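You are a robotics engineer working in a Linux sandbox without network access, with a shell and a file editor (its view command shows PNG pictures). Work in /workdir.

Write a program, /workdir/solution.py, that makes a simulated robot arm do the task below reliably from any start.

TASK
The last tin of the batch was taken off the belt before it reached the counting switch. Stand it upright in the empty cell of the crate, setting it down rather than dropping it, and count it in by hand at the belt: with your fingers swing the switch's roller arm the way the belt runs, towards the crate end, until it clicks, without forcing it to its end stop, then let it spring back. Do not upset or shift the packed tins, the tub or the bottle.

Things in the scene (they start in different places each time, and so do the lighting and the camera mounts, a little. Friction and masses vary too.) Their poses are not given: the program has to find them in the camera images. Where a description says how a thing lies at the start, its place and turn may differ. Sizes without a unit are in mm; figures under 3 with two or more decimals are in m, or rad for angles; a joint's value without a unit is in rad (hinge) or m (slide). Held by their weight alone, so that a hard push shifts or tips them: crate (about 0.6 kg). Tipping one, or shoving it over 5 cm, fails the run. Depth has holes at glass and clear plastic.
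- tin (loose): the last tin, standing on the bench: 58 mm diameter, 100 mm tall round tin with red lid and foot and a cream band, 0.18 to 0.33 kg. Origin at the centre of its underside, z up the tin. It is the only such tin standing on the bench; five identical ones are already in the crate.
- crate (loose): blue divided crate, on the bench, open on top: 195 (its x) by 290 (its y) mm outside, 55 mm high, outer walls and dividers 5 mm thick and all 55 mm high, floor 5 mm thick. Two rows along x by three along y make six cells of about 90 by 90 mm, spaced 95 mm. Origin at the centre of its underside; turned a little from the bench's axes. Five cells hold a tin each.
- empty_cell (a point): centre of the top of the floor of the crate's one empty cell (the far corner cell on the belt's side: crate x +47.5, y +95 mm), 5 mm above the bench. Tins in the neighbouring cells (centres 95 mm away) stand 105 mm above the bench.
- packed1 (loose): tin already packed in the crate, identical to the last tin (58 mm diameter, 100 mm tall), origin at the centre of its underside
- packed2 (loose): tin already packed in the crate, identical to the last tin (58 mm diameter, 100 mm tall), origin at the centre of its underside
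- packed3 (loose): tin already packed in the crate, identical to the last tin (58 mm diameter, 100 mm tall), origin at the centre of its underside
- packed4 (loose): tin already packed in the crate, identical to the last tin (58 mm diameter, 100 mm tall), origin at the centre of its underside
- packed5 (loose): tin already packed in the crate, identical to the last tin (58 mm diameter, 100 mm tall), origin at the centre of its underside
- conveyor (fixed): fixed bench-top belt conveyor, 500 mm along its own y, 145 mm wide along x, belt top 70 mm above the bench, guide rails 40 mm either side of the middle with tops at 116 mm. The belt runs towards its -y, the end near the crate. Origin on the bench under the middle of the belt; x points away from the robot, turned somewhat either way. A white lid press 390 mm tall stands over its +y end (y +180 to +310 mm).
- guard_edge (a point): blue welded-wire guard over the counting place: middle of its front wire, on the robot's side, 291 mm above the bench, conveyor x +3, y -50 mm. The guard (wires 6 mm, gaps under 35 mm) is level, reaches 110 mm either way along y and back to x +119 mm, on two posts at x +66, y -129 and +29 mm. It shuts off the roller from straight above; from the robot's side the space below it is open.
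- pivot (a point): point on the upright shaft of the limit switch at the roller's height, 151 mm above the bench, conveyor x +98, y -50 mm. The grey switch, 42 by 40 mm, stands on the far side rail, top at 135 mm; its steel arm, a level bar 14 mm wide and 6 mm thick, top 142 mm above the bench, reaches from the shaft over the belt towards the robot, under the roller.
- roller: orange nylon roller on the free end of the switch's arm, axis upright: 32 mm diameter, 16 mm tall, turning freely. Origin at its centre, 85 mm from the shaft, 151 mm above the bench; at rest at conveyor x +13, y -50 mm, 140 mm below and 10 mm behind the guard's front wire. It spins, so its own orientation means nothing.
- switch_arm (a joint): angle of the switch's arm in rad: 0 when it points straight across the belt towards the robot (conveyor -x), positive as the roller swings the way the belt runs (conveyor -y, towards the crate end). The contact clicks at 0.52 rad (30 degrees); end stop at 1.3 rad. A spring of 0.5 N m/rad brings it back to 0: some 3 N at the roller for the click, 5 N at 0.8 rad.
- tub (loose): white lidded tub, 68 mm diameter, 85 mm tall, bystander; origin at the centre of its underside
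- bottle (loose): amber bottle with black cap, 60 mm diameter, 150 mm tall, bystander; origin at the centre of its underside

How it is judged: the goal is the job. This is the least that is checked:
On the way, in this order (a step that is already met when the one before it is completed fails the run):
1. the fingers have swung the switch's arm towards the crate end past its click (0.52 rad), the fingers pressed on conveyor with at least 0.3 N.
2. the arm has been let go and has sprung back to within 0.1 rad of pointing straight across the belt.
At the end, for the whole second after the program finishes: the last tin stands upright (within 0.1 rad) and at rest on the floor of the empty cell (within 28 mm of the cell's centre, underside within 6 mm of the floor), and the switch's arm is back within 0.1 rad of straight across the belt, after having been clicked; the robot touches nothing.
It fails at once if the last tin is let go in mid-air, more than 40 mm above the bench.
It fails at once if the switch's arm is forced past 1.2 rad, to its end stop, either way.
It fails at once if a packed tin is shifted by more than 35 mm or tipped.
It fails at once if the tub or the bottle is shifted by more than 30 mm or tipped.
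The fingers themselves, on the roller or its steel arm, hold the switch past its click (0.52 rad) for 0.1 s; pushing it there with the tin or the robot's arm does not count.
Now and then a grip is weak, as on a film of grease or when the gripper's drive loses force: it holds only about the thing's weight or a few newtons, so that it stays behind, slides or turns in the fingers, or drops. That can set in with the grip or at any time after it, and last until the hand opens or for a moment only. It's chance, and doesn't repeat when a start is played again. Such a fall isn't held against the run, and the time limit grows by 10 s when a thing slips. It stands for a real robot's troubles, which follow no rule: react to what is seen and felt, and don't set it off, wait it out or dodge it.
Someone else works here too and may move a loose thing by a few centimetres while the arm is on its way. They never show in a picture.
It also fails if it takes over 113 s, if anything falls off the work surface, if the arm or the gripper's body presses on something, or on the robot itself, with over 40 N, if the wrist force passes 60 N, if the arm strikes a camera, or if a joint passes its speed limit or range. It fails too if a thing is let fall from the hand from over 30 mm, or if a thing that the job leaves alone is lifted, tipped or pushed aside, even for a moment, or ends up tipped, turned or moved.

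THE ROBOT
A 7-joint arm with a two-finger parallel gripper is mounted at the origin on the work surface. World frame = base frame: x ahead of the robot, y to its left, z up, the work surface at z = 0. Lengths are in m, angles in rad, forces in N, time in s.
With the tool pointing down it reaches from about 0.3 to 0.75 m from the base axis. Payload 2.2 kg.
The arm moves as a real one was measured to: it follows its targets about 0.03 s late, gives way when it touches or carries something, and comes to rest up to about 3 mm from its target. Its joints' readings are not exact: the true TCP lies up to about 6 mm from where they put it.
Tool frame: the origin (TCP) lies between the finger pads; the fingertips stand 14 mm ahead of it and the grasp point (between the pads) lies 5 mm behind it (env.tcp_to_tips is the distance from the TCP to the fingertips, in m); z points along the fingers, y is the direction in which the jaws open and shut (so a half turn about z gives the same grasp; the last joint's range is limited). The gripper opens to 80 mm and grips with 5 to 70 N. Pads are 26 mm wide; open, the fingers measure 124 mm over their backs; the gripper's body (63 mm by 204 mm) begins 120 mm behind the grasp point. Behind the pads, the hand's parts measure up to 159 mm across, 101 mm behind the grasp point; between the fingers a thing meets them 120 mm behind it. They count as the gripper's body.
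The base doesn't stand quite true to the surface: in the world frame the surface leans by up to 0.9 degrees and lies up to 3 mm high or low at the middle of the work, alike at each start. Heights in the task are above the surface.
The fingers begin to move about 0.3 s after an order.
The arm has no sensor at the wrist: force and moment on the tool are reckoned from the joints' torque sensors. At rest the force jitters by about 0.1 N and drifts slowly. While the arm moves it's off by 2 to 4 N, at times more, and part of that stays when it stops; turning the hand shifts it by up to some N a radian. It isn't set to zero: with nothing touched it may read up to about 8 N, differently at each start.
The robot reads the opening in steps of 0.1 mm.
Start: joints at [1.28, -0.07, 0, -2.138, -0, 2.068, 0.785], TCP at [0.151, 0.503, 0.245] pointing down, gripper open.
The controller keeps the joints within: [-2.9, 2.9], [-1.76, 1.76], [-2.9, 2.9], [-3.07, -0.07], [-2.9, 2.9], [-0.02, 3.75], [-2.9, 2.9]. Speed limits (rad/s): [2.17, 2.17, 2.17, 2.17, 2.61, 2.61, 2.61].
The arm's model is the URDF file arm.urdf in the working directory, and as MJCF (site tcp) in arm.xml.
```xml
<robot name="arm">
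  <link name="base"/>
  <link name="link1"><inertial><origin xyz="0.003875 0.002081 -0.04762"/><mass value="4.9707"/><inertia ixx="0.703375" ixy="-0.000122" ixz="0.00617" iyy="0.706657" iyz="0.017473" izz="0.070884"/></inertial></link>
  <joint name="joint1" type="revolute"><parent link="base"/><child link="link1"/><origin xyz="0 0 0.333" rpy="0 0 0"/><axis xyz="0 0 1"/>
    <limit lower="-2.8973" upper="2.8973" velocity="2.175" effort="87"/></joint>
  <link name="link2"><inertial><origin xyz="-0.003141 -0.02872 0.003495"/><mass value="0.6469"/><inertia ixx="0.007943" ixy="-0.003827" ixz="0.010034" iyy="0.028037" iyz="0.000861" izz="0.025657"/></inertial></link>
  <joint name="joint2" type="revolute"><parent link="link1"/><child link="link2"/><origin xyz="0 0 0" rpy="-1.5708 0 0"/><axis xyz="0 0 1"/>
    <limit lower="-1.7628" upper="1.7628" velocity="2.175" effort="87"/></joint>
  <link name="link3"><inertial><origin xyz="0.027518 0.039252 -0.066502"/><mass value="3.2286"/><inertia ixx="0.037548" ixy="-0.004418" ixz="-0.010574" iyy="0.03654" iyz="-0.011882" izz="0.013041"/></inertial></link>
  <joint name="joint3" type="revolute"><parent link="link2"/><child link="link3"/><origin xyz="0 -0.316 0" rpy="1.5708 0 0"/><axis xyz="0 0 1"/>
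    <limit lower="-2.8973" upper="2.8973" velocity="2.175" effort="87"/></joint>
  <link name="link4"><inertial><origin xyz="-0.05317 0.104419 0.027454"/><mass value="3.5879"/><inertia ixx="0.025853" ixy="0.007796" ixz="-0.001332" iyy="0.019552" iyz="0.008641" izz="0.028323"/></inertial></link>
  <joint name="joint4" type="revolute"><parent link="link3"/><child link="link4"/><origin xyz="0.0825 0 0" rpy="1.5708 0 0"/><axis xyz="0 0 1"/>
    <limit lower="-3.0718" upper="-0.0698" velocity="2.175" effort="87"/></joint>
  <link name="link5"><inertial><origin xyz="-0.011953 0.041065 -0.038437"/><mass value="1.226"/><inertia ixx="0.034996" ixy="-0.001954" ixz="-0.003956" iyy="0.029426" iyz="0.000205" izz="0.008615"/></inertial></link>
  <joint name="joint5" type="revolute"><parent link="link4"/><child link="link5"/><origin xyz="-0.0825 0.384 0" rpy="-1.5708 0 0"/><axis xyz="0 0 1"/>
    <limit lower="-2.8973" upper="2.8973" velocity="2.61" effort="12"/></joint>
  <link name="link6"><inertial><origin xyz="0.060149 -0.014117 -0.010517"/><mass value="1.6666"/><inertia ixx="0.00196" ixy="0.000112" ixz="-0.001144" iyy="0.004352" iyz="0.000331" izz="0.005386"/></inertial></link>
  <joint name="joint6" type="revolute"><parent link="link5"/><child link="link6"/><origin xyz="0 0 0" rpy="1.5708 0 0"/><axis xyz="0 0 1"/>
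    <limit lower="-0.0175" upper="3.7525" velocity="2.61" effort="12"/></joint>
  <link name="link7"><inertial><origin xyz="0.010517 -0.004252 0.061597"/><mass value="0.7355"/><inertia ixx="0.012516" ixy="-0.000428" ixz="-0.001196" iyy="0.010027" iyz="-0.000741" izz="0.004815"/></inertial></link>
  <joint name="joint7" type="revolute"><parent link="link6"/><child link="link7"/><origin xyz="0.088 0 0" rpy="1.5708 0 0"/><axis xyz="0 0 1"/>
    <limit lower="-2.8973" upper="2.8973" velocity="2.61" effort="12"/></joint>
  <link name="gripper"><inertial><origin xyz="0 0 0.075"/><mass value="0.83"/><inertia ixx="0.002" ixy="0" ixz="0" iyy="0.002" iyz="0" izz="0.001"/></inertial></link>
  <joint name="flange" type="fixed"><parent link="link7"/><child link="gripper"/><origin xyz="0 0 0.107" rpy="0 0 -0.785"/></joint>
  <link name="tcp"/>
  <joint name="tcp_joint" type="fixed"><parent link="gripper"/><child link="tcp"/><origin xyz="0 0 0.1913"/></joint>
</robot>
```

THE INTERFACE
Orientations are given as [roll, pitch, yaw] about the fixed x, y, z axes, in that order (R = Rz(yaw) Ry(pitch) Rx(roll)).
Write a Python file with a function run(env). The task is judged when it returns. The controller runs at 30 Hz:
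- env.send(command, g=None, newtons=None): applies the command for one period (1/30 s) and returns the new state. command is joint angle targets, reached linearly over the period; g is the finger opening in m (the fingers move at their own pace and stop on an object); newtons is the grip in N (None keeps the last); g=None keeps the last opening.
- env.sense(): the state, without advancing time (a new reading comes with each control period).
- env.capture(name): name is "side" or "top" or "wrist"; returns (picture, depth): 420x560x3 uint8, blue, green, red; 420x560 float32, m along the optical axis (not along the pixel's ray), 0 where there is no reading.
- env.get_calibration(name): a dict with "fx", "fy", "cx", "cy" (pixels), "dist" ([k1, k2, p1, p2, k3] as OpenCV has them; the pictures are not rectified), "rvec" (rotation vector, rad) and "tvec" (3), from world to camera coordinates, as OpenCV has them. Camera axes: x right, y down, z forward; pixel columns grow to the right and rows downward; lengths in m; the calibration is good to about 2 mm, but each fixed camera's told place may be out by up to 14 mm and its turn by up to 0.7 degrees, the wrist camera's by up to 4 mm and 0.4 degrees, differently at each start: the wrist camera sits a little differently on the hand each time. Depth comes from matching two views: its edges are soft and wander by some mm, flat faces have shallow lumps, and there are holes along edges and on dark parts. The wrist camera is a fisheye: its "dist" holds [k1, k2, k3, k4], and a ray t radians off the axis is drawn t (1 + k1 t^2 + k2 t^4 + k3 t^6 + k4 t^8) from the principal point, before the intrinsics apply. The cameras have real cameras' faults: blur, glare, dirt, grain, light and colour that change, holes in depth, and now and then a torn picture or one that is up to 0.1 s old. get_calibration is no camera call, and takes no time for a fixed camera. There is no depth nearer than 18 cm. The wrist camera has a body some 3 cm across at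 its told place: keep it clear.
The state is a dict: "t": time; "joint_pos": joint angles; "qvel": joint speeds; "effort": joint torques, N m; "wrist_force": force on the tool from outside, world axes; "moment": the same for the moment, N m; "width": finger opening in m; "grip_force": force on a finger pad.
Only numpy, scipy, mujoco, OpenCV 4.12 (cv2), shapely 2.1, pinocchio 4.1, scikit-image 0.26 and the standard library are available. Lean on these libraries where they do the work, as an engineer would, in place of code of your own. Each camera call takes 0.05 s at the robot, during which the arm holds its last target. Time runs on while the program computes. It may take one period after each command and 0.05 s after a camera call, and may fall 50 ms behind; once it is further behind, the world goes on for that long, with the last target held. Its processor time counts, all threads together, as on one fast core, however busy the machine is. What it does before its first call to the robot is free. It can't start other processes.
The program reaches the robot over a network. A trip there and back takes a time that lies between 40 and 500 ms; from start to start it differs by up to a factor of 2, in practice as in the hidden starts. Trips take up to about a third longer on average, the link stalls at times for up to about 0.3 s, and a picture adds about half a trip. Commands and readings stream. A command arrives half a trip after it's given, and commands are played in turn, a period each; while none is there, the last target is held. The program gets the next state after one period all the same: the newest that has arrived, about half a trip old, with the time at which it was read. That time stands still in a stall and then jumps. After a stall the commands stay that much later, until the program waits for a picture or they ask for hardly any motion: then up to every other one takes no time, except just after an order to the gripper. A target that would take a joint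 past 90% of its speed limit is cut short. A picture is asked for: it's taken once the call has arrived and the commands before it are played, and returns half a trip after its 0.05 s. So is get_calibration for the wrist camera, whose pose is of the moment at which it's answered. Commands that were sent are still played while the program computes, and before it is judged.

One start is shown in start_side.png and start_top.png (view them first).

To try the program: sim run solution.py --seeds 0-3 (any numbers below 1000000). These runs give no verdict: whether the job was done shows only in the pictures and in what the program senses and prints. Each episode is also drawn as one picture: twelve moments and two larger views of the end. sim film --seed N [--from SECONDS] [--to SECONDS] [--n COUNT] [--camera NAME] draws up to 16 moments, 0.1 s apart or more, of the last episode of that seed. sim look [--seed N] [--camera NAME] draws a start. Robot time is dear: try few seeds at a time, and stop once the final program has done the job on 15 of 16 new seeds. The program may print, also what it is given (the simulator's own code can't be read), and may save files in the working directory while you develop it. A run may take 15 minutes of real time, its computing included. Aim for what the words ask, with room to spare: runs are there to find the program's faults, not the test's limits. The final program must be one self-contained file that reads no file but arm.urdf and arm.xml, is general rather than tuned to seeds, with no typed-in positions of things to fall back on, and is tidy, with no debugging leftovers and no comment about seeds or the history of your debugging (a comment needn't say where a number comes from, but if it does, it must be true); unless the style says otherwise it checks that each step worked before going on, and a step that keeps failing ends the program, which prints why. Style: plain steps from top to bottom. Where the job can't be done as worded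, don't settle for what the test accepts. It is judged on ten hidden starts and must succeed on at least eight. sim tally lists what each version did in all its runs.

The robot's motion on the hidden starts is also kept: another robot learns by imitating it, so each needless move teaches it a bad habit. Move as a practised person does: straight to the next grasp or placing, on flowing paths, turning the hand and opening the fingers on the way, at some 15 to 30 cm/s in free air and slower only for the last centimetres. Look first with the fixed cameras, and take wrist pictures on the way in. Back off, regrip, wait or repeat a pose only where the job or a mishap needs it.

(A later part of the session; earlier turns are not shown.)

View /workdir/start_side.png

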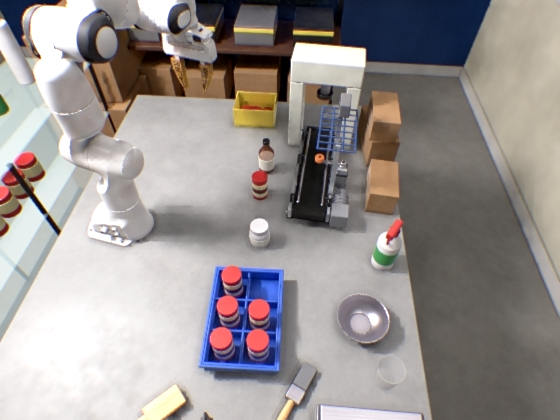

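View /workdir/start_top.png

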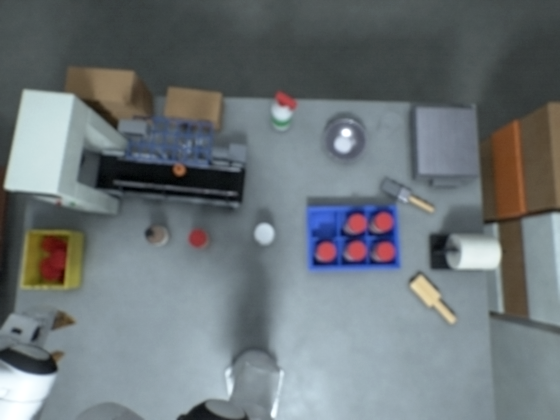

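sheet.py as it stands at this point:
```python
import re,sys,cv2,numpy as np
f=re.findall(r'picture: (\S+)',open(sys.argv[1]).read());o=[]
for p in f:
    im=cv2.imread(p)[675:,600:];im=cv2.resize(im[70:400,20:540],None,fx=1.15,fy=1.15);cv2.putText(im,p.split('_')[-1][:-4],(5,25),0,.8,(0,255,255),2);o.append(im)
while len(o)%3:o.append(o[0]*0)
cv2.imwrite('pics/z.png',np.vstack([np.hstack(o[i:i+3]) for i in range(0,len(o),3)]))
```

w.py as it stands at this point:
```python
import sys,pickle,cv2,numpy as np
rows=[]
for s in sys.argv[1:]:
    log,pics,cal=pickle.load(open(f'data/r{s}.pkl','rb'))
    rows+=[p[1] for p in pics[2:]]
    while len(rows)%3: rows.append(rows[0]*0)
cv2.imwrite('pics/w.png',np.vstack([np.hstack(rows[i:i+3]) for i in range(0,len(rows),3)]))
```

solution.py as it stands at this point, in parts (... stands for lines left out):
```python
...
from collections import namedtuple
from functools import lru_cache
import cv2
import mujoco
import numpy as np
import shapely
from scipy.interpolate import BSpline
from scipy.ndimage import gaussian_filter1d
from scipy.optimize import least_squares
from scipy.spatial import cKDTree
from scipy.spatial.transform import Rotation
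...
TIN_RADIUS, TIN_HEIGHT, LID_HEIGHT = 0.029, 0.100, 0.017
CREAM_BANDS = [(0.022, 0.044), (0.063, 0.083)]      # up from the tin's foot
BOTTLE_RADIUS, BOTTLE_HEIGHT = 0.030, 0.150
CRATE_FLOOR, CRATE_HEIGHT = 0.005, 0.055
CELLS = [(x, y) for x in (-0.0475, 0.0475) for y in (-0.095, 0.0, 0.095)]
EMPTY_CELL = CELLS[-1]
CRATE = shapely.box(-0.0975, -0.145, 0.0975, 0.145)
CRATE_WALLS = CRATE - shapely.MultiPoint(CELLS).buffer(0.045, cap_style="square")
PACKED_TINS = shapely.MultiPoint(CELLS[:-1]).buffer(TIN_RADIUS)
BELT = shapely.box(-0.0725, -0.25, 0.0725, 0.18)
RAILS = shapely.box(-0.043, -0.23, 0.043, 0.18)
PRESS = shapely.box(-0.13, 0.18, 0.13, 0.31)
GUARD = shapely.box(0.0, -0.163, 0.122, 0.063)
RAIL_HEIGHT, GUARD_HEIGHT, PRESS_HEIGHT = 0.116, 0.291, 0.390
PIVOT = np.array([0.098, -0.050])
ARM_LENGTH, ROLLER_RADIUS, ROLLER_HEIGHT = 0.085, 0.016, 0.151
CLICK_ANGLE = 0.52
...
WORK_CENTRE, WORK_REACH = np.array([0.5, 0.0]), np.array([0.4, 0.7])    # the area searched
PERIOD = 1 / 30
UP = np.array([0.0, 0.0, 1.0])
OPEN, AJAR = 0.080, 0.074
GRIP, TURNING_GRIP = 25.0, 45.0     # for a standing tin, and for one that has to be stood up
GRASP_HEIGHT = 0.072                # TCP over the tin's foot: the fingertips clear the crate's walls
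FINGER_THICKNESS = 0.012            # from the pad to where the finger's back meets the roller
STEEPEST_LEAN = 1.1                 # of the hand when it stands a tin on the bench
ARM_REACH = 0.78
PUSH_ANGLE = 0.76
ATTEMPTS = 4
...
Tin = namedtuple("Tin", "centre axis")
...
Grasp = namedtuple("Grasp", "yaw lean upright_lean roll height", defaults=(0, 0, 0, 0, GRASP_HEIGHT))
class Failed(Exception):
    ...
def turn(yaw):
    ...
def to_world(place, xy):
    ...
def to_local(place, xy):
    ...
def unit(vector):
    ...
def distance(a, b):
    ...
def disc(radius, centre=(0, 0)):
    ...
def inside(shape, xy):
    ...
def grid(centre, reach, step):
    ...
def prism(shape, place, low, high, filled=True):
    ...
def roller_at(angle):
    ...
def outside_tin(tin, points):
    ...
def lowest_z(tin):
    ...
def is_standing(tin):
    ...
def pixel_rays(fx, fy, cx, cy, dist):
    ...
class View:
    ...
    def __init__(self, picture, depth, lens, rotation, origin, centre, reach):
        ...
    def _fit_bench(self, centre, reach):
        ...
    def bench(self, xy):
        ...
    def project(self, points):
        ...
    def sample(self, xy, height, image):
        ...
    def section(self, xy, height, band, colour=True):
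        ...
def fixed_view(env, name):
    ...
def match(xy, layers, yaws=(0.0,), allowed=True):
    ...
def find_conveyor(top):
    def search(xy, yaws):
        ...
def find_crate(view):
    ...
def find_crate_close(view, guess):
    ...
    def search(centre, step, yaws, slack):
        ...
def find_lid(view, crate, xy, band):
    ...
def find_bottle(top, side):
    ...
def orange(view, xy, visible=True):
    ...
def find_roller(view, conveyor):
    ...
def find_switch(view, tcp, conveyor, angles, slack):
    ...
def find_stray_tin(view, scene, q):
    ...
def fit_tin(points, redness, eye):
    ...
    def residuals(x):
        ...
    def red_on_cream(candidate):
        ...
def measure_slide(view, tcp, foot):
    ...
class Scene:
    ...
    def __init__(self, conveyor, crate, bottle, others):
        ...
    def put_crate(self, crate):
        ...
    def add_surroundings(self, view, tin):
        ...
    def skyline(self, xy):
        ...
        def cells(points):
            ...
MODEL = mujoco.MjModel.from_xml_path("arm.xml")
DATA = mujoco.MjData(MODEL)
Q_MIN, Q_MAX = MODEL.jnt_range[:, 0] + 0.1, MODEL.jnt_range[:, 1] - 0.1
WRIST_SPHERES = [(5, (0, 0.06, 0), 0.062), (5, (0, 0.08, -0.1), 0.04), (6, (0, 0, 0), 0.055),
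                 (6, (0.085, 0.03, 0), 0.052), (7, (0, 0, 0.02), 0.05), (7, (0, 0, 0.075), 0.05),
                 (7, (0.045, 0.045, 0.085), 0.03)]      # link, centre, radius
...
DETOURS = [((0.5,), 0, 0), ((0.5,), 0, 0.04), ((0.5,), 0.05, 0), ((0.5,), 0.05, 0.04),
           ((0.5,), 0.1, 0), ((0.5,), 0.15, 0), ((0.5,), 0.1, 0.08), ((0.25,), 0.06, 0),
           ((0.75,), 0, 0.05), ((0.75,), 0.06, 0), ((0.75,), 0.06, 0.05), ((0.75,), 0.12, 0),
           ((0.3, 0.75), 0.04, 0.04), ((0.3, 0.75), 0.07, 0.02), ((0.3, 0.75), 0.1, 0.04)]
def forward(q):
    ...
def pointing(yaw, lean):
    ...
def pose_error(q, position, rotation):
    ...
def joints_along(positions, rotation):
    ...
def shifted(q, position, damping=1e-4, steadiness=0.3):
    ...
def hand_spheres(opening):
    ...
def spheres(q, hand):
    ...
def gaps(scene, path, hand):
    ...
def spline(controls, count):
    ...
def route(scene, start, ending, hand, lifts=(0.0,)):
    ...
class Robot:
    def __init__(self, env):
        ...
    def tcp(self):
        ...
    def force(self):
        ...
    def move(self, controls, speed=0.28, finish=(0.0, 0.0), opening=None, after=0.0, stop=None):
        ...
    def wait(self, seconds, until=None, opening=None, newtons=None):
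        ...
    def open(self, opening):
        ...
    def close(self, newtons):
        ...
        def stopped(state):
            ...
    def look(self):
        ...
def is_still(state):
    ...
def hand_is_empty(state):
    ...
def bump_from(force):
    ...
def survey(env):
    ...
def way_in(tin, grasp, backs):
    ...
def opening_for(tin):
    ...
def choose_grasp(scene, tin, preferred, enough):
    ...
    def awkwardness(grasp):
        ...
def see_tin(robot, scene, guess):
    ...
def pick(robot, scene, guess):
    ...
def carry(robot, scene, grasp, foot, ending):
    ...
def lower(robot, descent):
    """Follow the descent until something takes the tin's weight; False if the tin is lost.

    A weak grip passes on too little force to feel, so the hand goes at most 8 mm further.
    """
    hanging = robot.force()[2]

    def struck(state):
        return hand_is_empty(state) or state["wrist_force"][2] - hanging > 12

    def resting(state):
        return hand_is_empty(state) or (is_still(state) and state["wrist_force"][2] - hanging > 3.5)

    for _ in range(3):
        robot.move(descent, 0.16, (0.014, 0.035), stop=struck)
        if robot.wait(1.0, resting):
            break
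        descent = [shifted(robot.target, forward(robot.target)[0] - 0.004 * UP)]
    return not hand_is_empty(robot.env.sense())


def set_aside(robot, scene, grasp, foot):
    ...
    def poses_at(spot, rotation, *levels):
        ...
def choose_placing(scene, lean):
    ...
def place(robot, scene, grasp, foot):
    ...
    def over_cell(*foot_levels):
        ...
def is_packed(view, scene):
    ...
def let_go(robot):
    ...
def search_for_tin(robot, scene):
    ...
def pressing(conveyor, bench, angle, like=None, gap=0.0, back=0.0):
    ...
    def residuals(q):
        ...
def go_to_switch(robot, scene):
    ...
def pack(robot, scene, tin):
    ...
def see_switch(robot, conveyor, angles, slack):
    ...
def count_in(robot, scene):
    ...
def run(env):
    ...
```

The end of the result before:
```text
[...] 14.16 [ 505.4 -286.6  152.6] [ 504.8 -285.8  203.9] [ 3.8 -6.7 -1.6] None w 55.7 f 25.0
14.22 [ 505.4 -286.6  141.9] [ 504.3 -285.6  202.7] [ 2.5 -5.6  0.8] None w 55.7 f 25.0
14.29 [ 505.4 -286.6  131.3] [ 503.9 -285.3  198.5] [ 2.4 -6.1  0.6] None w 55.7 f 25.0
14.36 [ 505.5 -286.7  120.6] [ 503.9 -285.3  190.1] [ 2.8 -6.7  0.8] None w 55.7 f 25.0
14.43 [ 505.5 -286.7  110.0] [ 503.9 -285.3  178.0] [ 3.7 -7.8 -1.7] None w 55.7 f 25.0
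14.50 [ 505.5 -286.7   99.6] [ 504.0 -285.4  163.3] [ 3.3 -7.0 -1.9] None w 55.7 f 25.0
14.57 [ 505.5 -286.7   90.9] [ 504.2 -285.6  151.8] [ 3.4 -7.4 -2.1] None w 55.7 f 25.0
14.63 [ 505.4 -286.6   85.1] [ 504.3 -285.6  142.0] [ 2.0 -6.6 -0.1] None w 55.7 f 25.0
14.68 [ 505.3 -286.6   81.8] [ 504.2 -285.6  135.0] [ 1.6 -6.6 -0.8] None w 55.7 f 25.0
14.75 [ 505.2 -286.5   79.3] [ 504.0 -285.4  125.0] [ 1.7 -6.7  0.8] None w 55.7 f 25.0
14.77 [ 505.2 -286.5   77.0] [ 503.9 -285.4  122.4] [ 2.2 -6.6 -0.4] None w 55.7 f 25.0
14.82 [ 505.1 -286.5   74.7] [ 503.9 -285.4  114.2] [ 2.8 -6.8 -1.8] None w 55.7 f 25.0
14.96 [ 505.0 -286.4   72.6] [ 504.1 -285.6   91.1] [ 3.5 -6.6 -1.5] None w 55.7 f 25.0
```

```bash
cd /workdir; python3 - <<'E'
s=open('solution.py').read()
a='''        return hand_is_empty(state) or (is_still(state) and state["wrist_force"][2] - hanging > 3.5)
'''
assert a in s
s=s.replace(a,'''        arrived = forward(state["joint_pos"])[0][2] - forward(descent[-1])[0][2] < 0.007
        supported = state["wrist_force"][2] - hanging > (3.5 if arrived else 10)
        return hand_is_empty(state) or (is_still(state) and supported)
''')
a='''        robot.move(descent, 0.16, (0.014, 0.035), stop=struck)
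        if robot.wait(1.0, resting):
            break
        descent = [shifted(robot.target, forward(robot.target)[0] - 0.004 * UP)]
'''
assert a in s
s=s.replace(a,'''        completed = robot.move(descent, 0.16, (0.014, 0.035), stop=struck)
        if robot.wait(1.0, resting):
            break
        goal = descent[-1]
        descent = [shifted(goal, forward(goal)[0] - 0.004 * UP) if completed else goal]
''')
open('solution.py','w').write(s)
E
sim run solution.py --seeds 200-207 > a.txt; grep -v -e drawn -e printed a.txt; python3 sheet.py a.txt
```

View /workdir/pics/z.png

```text
seed 200: ran (22.27 s, 0.92 s of it while the program computed)
  peaks (forces smoothed over 0.04 s; joint_speed as a share of its limit): {'wrist_N': 7.94, 'joint_speed': 0.37}
    The tin is packed and counted in: the switch swung to 0.81 rad and came back.
seed 201: ran (23.66 s, 1.04 s of it while the program computed)
  peaks (forces smoothed over 0.04 s; joint_speed as a share of its limit): {'wrist_N': 8.87, 'joint_speed': 0.48}
    The tin is packed and counted in: the switch swung to 0.82 rad and came back.
seed 202: ran (21.97 s, 0.92 s of it while the program computed)
  peaks (forces smoothed over 0.04 s; joint_speed as a share of its limit): {'wrist_N': 7.92, 'joint_speed': 0.46}
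    The tin is packed and counted in: the switch swung to 0.82 rad and came back.
seed 203: ran (23.31 s, 0.92 s of it while the program computed)
  peaks (forces smoothed over 0.04 s; joint_speed as a share of its limit): {'wrist_N': 8.36, 'joint_speed': 0.45}; upsets: ['tin was moved 23 mm at 4.7 s']
    The tin is packed and counted in: the switch swung to 0.84 rad and came back.
seed 204: ran (22.7 s, 0.99 s of it while the program computed)
  peaks (forces smoothed over 0.04 s; joint_speed as a share of its limit): {'wrist_N': 6.77, 'joint_speed': 0.55}
    The tin is packed and counted in: the switch swung to 0.79 rad and came back.
seed 205: ran (25.67 s, 0.95 s of it while the program computed)
  peaks (forces smoothed over 0.04 s; joint_speed as a share of its limit): {'wrist_N': 6.35, 'joint_speed': 0.51}; upsets: ['tin was moved 21 mm at 5.1 s']
    The tin is packed and counted in: the switch swung to 0.78 rad and came back.
seed 206: ran (24.61 s, 1.07 s of it while the program computed)
  peaks (forces smoothed over 0.04 s; joint_speed as a share of its limit): {'wrist_N': 7.34, 'joint_speed': 0.61}; upsets: ['tin was moved 22 mm at 4.7 s']
    The tin is packed and counted in: the switch swung to 0.82 rad and came back.
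seed 207: ran (21.94 s, 0.93 s of it while the program computed)
  peaks (forces smoothed over 0.04 s; joint_speed as a share of its limit): {'wrist_N': 7.38, 'joint_speed': 0.52}; upsets: ['tin was moved 16 mm at 3.1 s']
    The tin is packed and counted in: the switch swung to 0.79 rad and came back.
8 run
```

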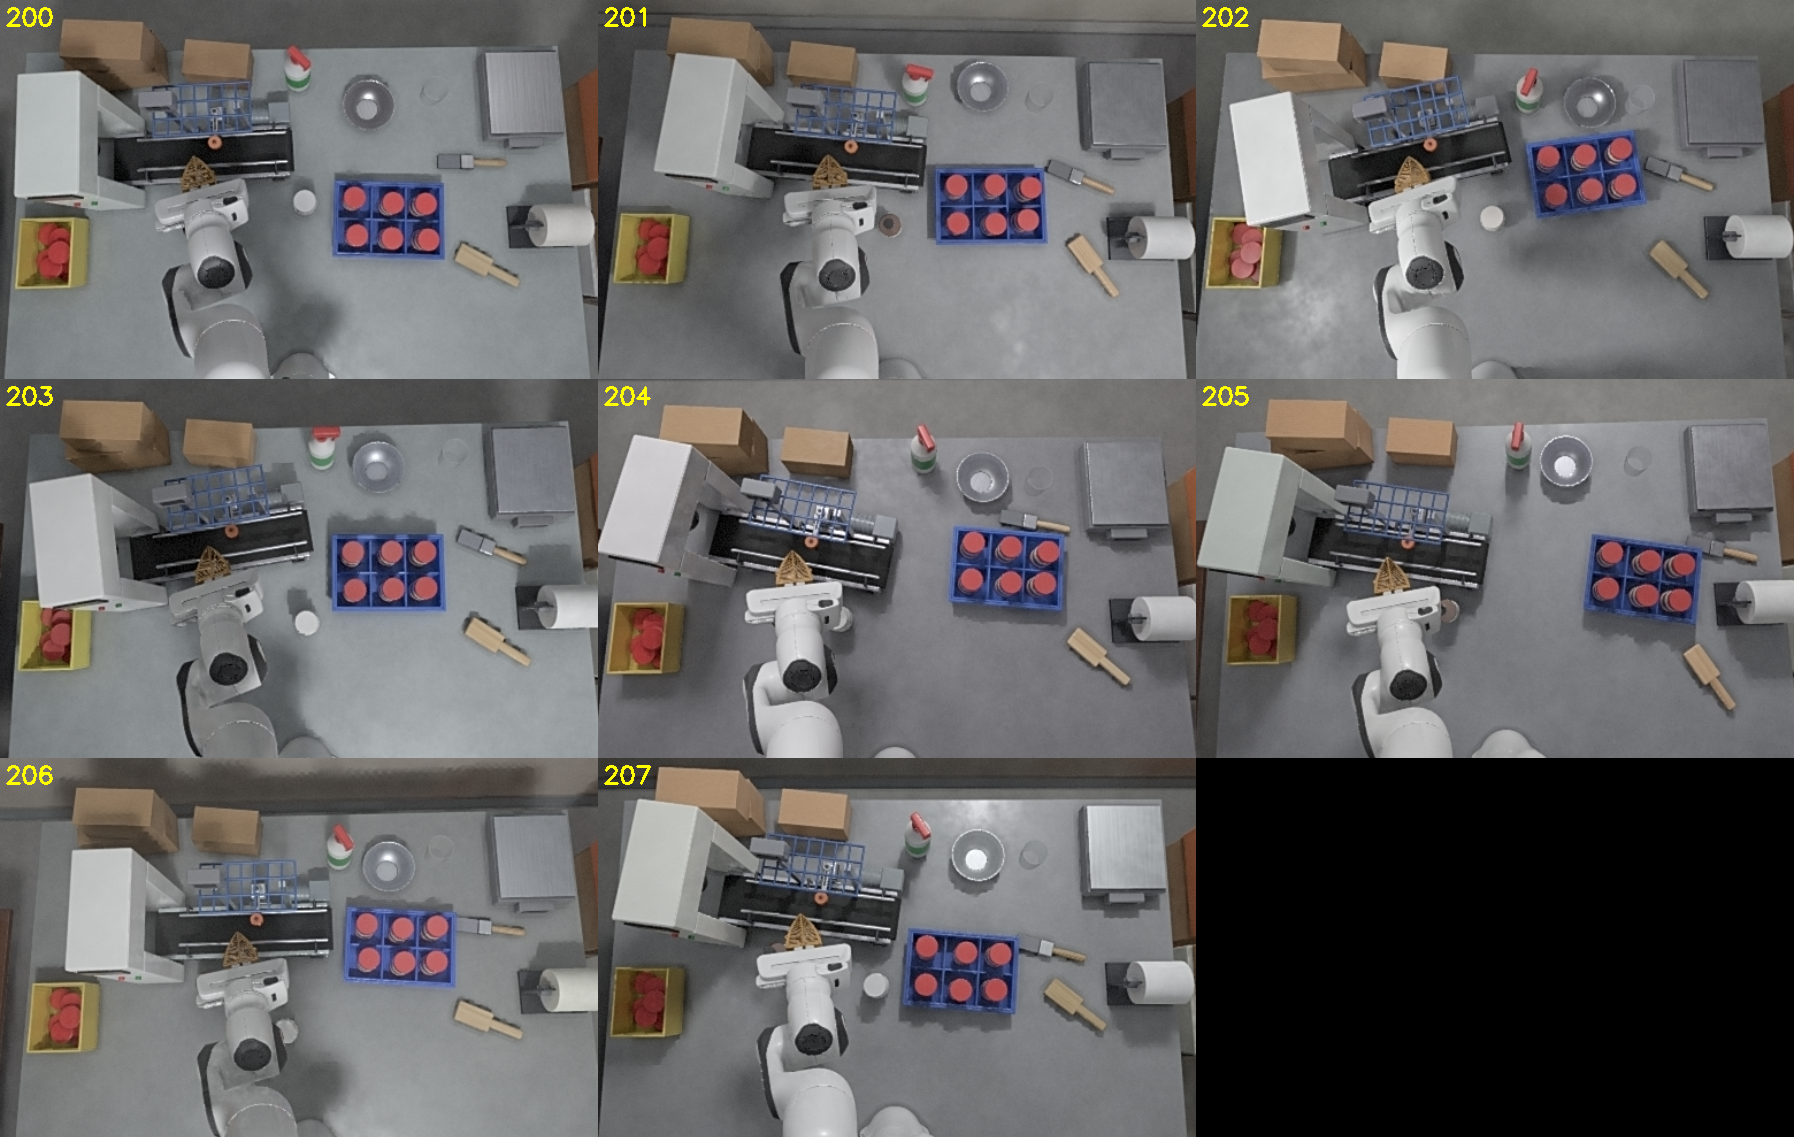

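```bash
cd /workdir; sim run solution.py --seeds 208-215 > b.txt; grep -v -e drawn -e printed b.txt; python3 sheet.py b.txt; python3 - <<'E'
import re,cv2,numpy as np
o=[]
for p in re.findall(r'picture: (\S+)',open('a.txt').read()+open('b.txt').read()):
    im=cv2.imread(p);t=cv2.resize(np.hstack([im[55:215,105:190],im[505:665,1005:1090]]),None,fx=2.6,fy=2.6,interpolation=cv2.INTER_CUBIC);cv2.putText(t,p[-7:-4],(5,25),0,.8,(0,255,255),2);t[:,-3:]=0;o.append(t)
cv2.imwrite('pics/w.png',np.vstack([np.hstack(o[i:i+4]) for i in range(0,16,4)]))
E
sim tally; grep -n -i -e dbg -e seed solution.py
```

View /workdir/pics/z.png

View /workdir/pics/w.png

```text
seed 208: ran (22.6 s, 1.01 s of it while the program computed)
  peaks (forces smoothed over 0.04 s; joint_speed as a share of its limit): {'wrist_N': 9.77, 'joint_speed': 0.37}
    The tin is packed and counted in: the switch swung to 0.83 rad and came back.
seed 209: ran (22.68 s, 0.92 s of it while the program computed)
  peaks (forces smoothed over 0.04 s; joint_speed as a share of its limit): {'wrist_N': 9.39, 'joint_speed': 0.42}
    The tin is packed and counted in: the switch swung to 0.80 rad and came back.
seed 210: ran (25.87 s, 0.92 s of it while the program computed)
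  peaks (forces smoothed over 0.04 s; joint_speed as a share of its limit): {'wrist_N': 5.71, 'joint_speed': 0.44}; upsets: ['tin was moved 23 mm at 5.5 s']
    The tin is packed and counted in: the switch swung to 0.83 rad and came back.
seed 211: ran (23.12 s, 0.94 s of it while the program computed)
  peaks (forces smoothed over 0.04 s; joint_speed as a share of its limit): {'wrist_N': 7.44, 'joint_speed': 0.43}; upsets: ['tin was moved 22 mm at 4.6 s']
    The tin is packed and counted in: the switch swung to 0.82 rad and came back.
seed 212: ran (25.55 s, 1.21 s of it while the program computed)
  peaks (forces smoothed over 0.04 s; joint_speed as a share of its limit): {'wrist_N': 8.14, 'joint_speed': 0.62}
    The tin is packed and counted in: the switch swung to 0.77 rad and came back.
seed 213: ran (25.15 s, 0.97 s of it while the program computed)
  peaks (forces smoothed over 0.04 s; joint_speed as a share of its limit): {'wrist_N': 7.85, 'joint_speed': 0.51}
    The tin is packed and counted in: the switch swung to 0.81 rad and came back.
seed 214: ran (36.71 s, 1.26 s of it while the program computed)
  peaks (forces smoothed over 0.04 s; joint_speed as a share of its limit): {'wrist_N': 7.86, 'joint_speed': 0.51}; upsets: ['tin was moved 24 mm at 4.8 s']
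    The tin is not in the hand; looking for it.
    The tin is not in the hand; looking for it.
    The tin is packed and counted in: the switch swung to 0.84 rad and came back.
seed 215: ran (23.61 s, 1.03 s of it while the program computed)
  peaks (forces smoothed over 0.04 s; joint_speed as a share of its limit): {'wrist_N': 7.66, 'joint_speed': 0.59}; upsets: ['tin was moved 25 mm at 3.5 s']
    The tin is packed and counted in: the switch swung to 0.85 rad and came back.
8 run
version 1, grab.py: 8 runs, on seeds 0-7; peak wrist force 0 N, highest fall 0 mm, largest shift of a thing to be left alone 0 mm
version 2, dev.py: 2 runs, on seeds 0-1; peak wrist force 8 N, highest fall 0 mm, largest shift of a thing to be left alone 0 mm
version 3, dev.py: 6 runs, on seeds 2-7; peak wrist force 8 N, highest fall 0 mm, largest shift of a thing to be left alone 0 mm
version 4, dev.py: 3 runs, on seeds 1-3; peak wrist force 6 N, highest fall 101 mm, largest shift of a thing to be left alone 0 mm
version 5, dev.py: 3 runs, on seeds 1-3; peak wrist force 4 N, highest fall 0 mm, largest shift of a thing to be left alone 0 mm
version 6, dev.py: 3 runs, on seeds 1-3; peak wrist force 14 N, highest fall 91 mm, largest shift of a thing to be left alone 1 mm
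version 7, dev.py: 3 runs, on seeds 1-3; peak wrist force 15 N, highest fall 80 mm, largest shift of a thing to be left alone 1 mm
version 8, dev.py: 8 runs, on seeds 10-17; peak wrist force 9 N, highest fall 0 mm, largest shift of a thing to be left alone 0 mm
version 9, dev.py: 4 runs, on seeds 12-15; peak wrist force 9 N, highest fall 106 mm, largest shift of a thing to be left alone 2 mm
version 10, solution.py: 8 runs, on seeds 100-107; peak wrist force 10 N, highest fall 0 mm, largest shift of a thing to be left alone 0 mm
version 11, dev.py: 1 runs, on seeds 105; peak wrist force 9 N, highest fall 0 mm, largest shift of a thing to be left alone 0 mm
version 12, solution.py as it stands: 16 runs, on seeds 200-215; peak wrist force 10 N, highest fall 0 mm, largest shift of a thing to be left alone 0 mm
```

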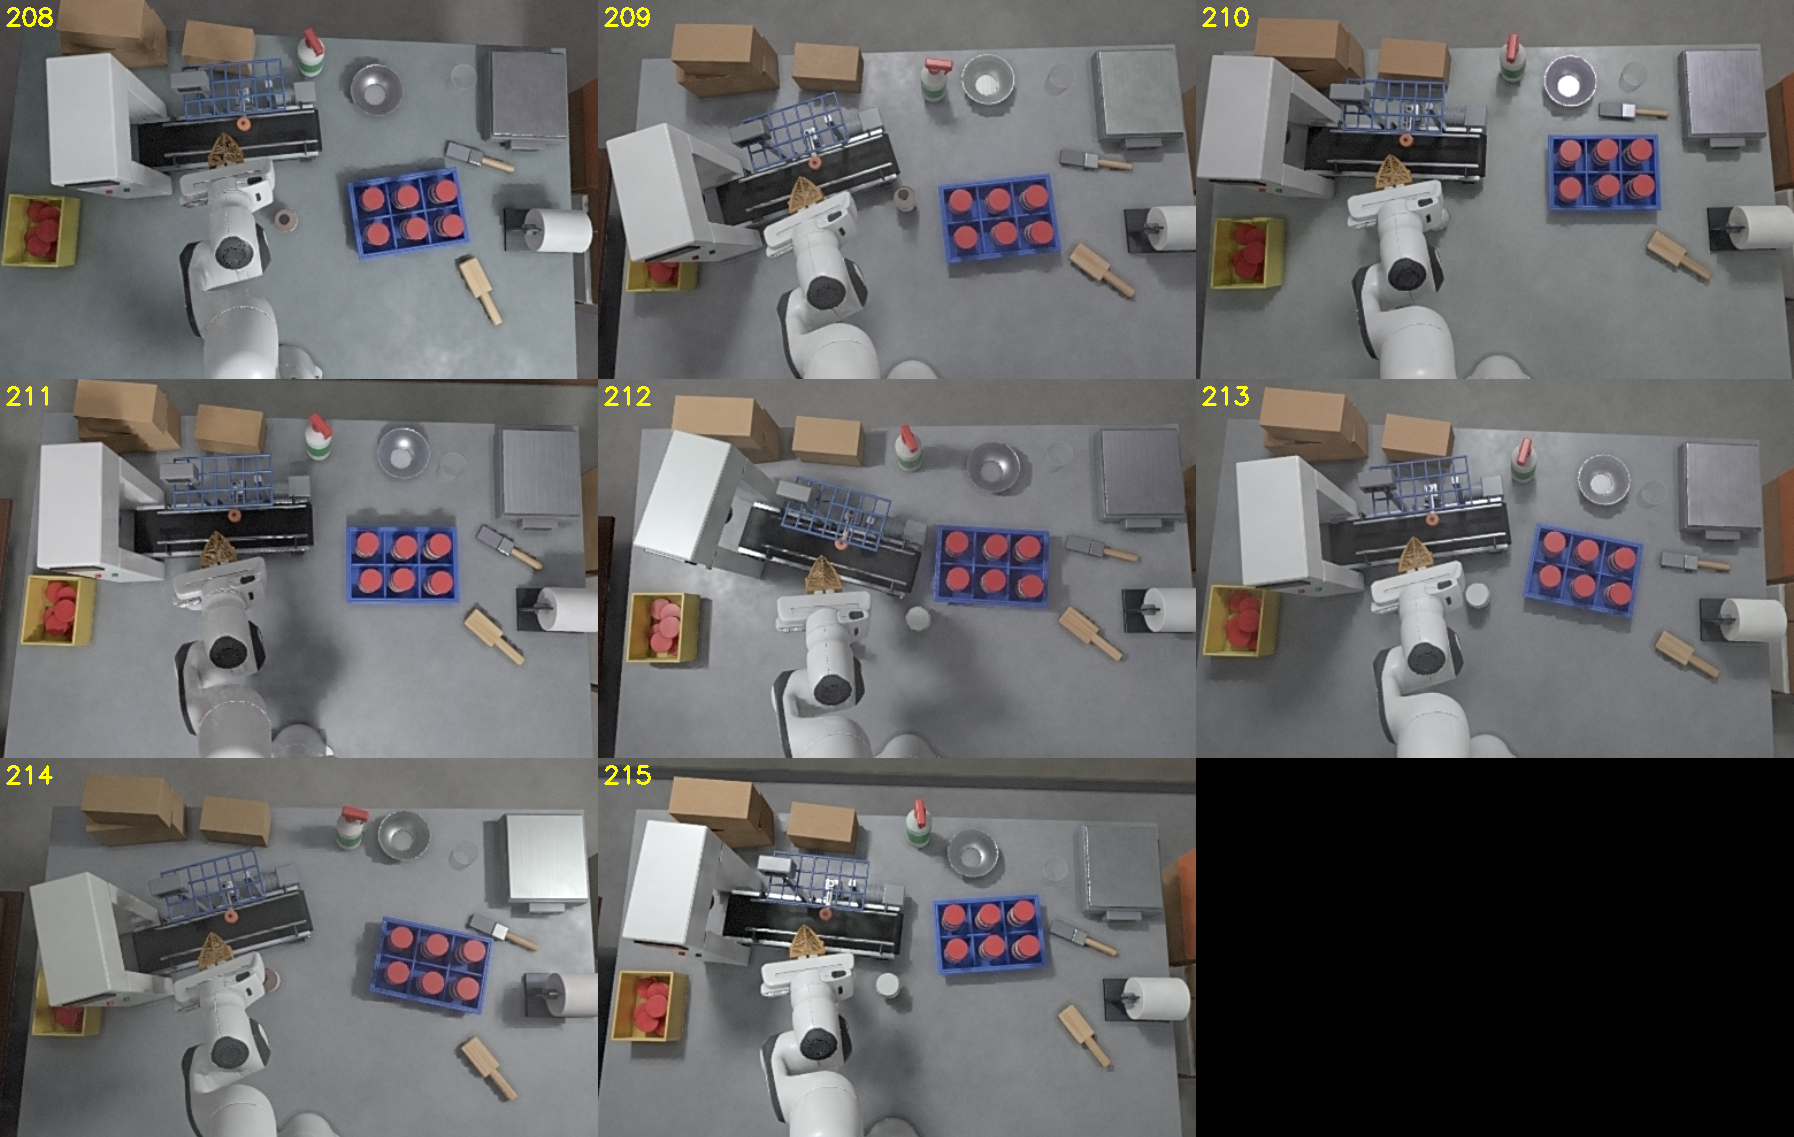

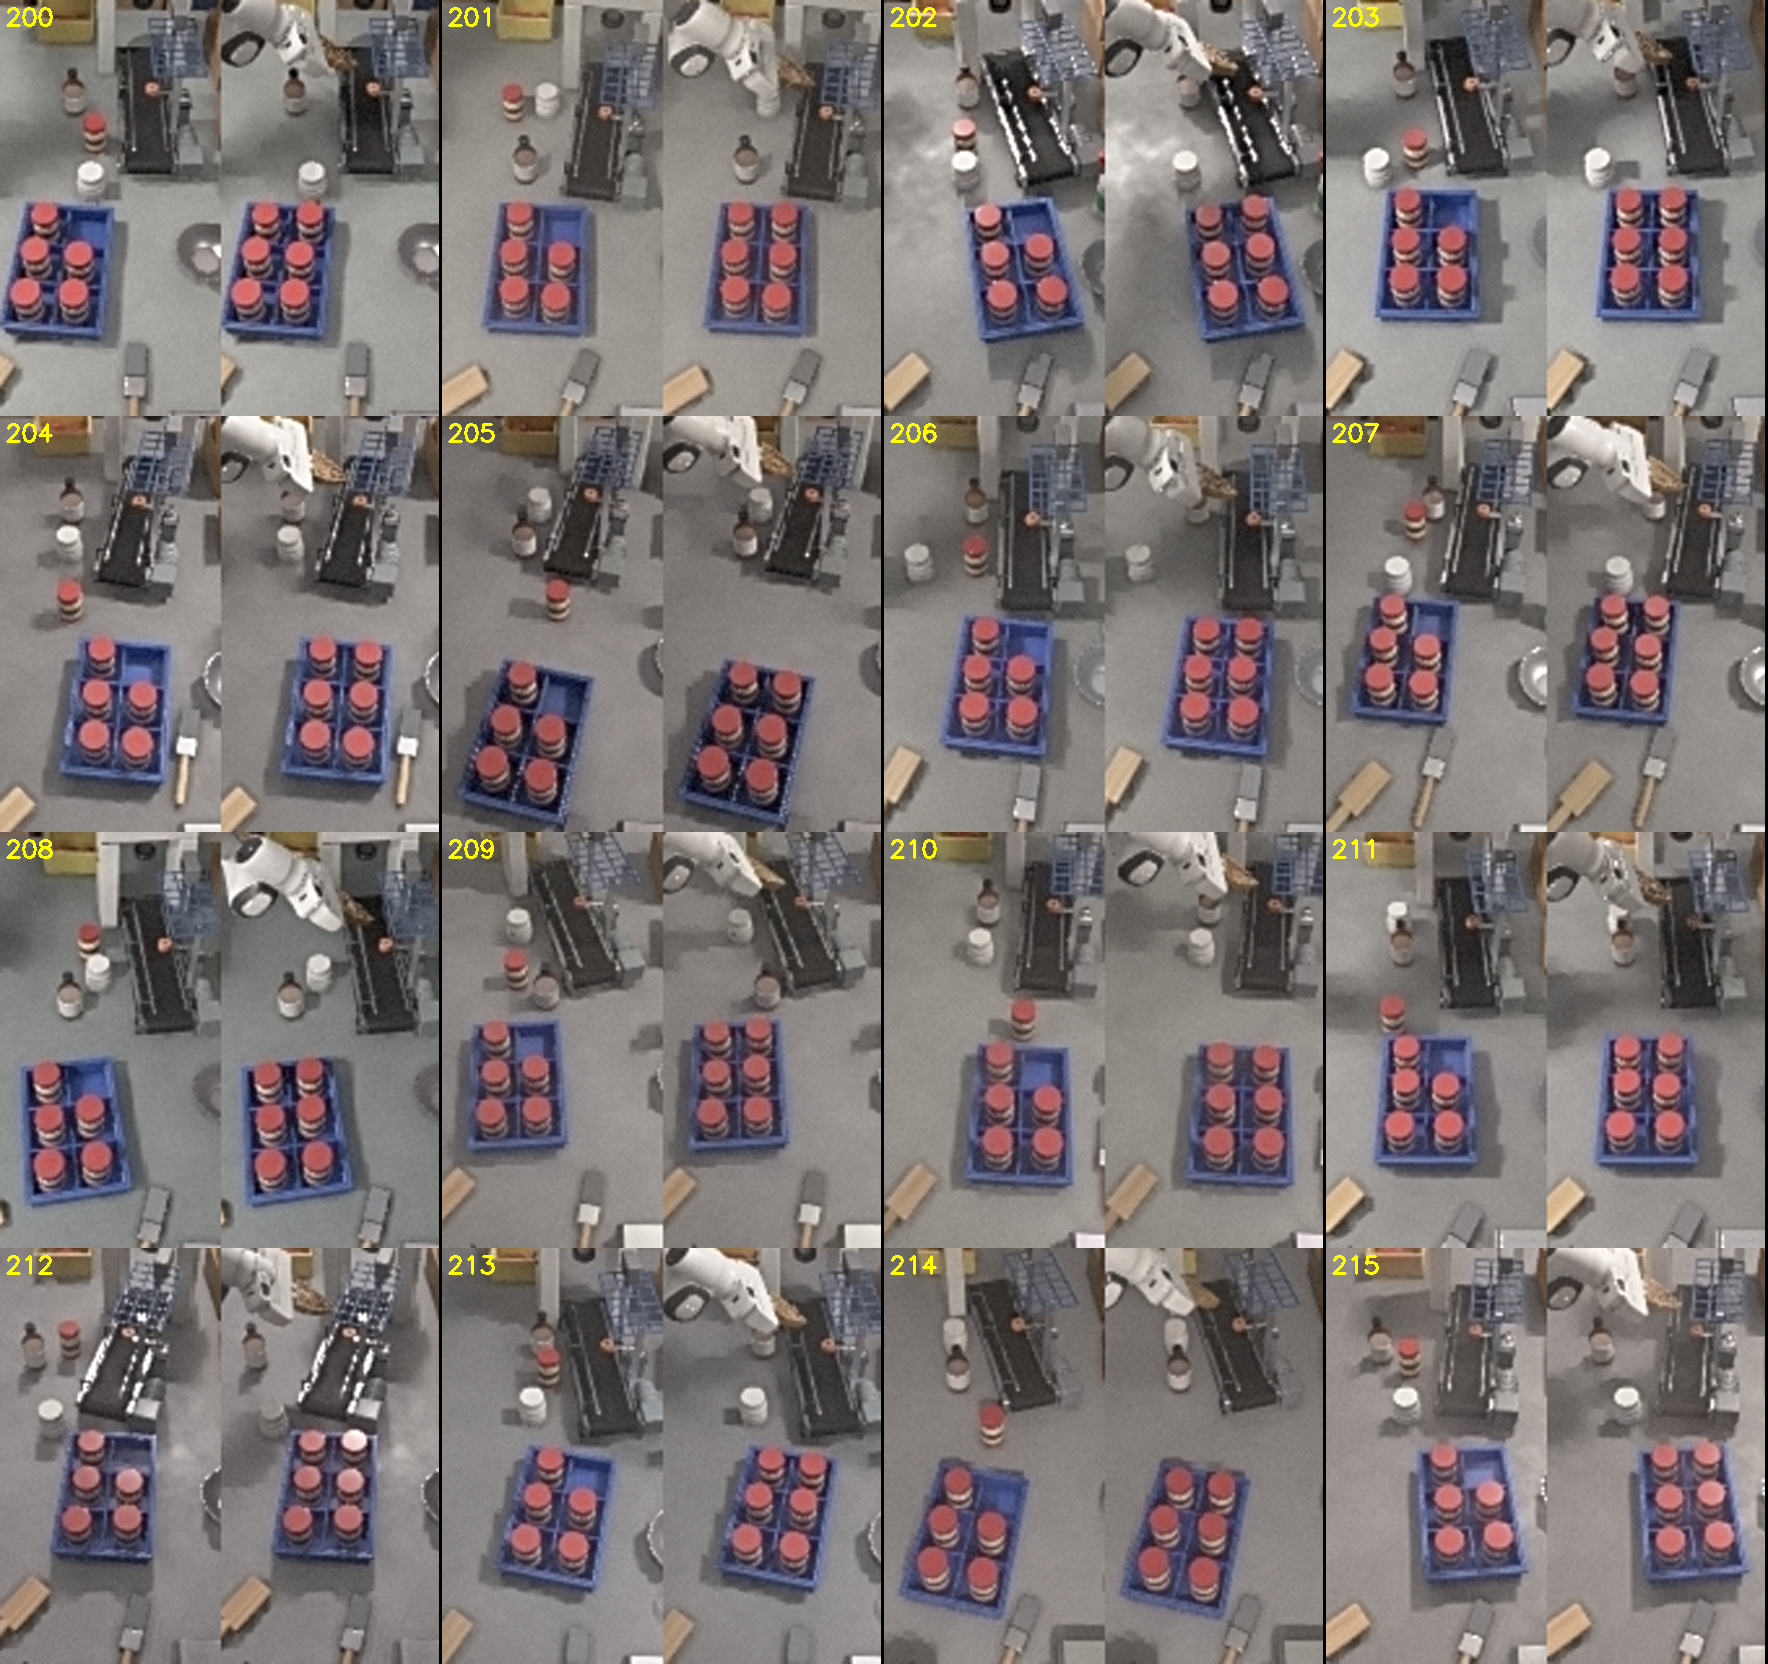

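```bash
cd /workdir; p=$(sim film --seed 214 --from 7 --to 20.5 --n 16 --camera wrist | awk '{print $NF}'); cp $p pics/z.png
```

View /workdir/pics/z.png

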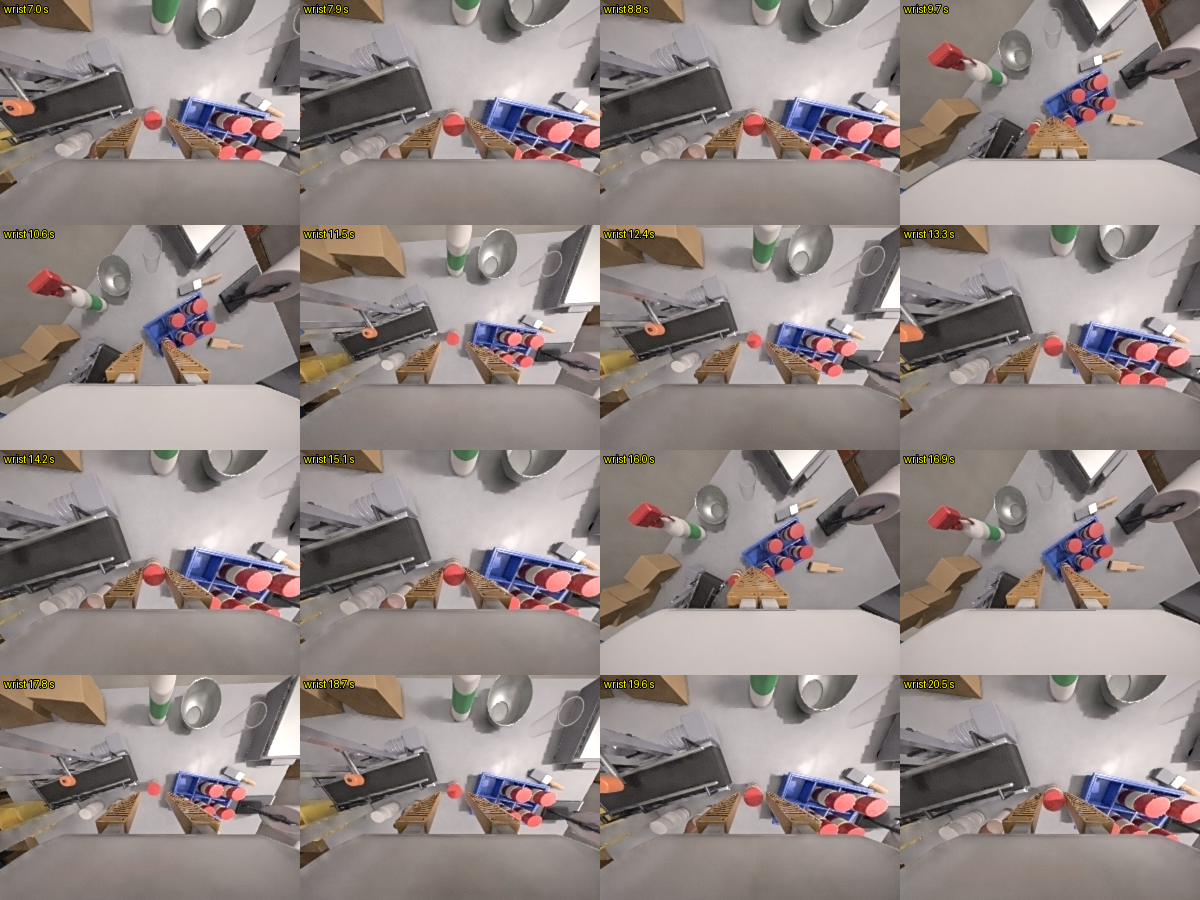

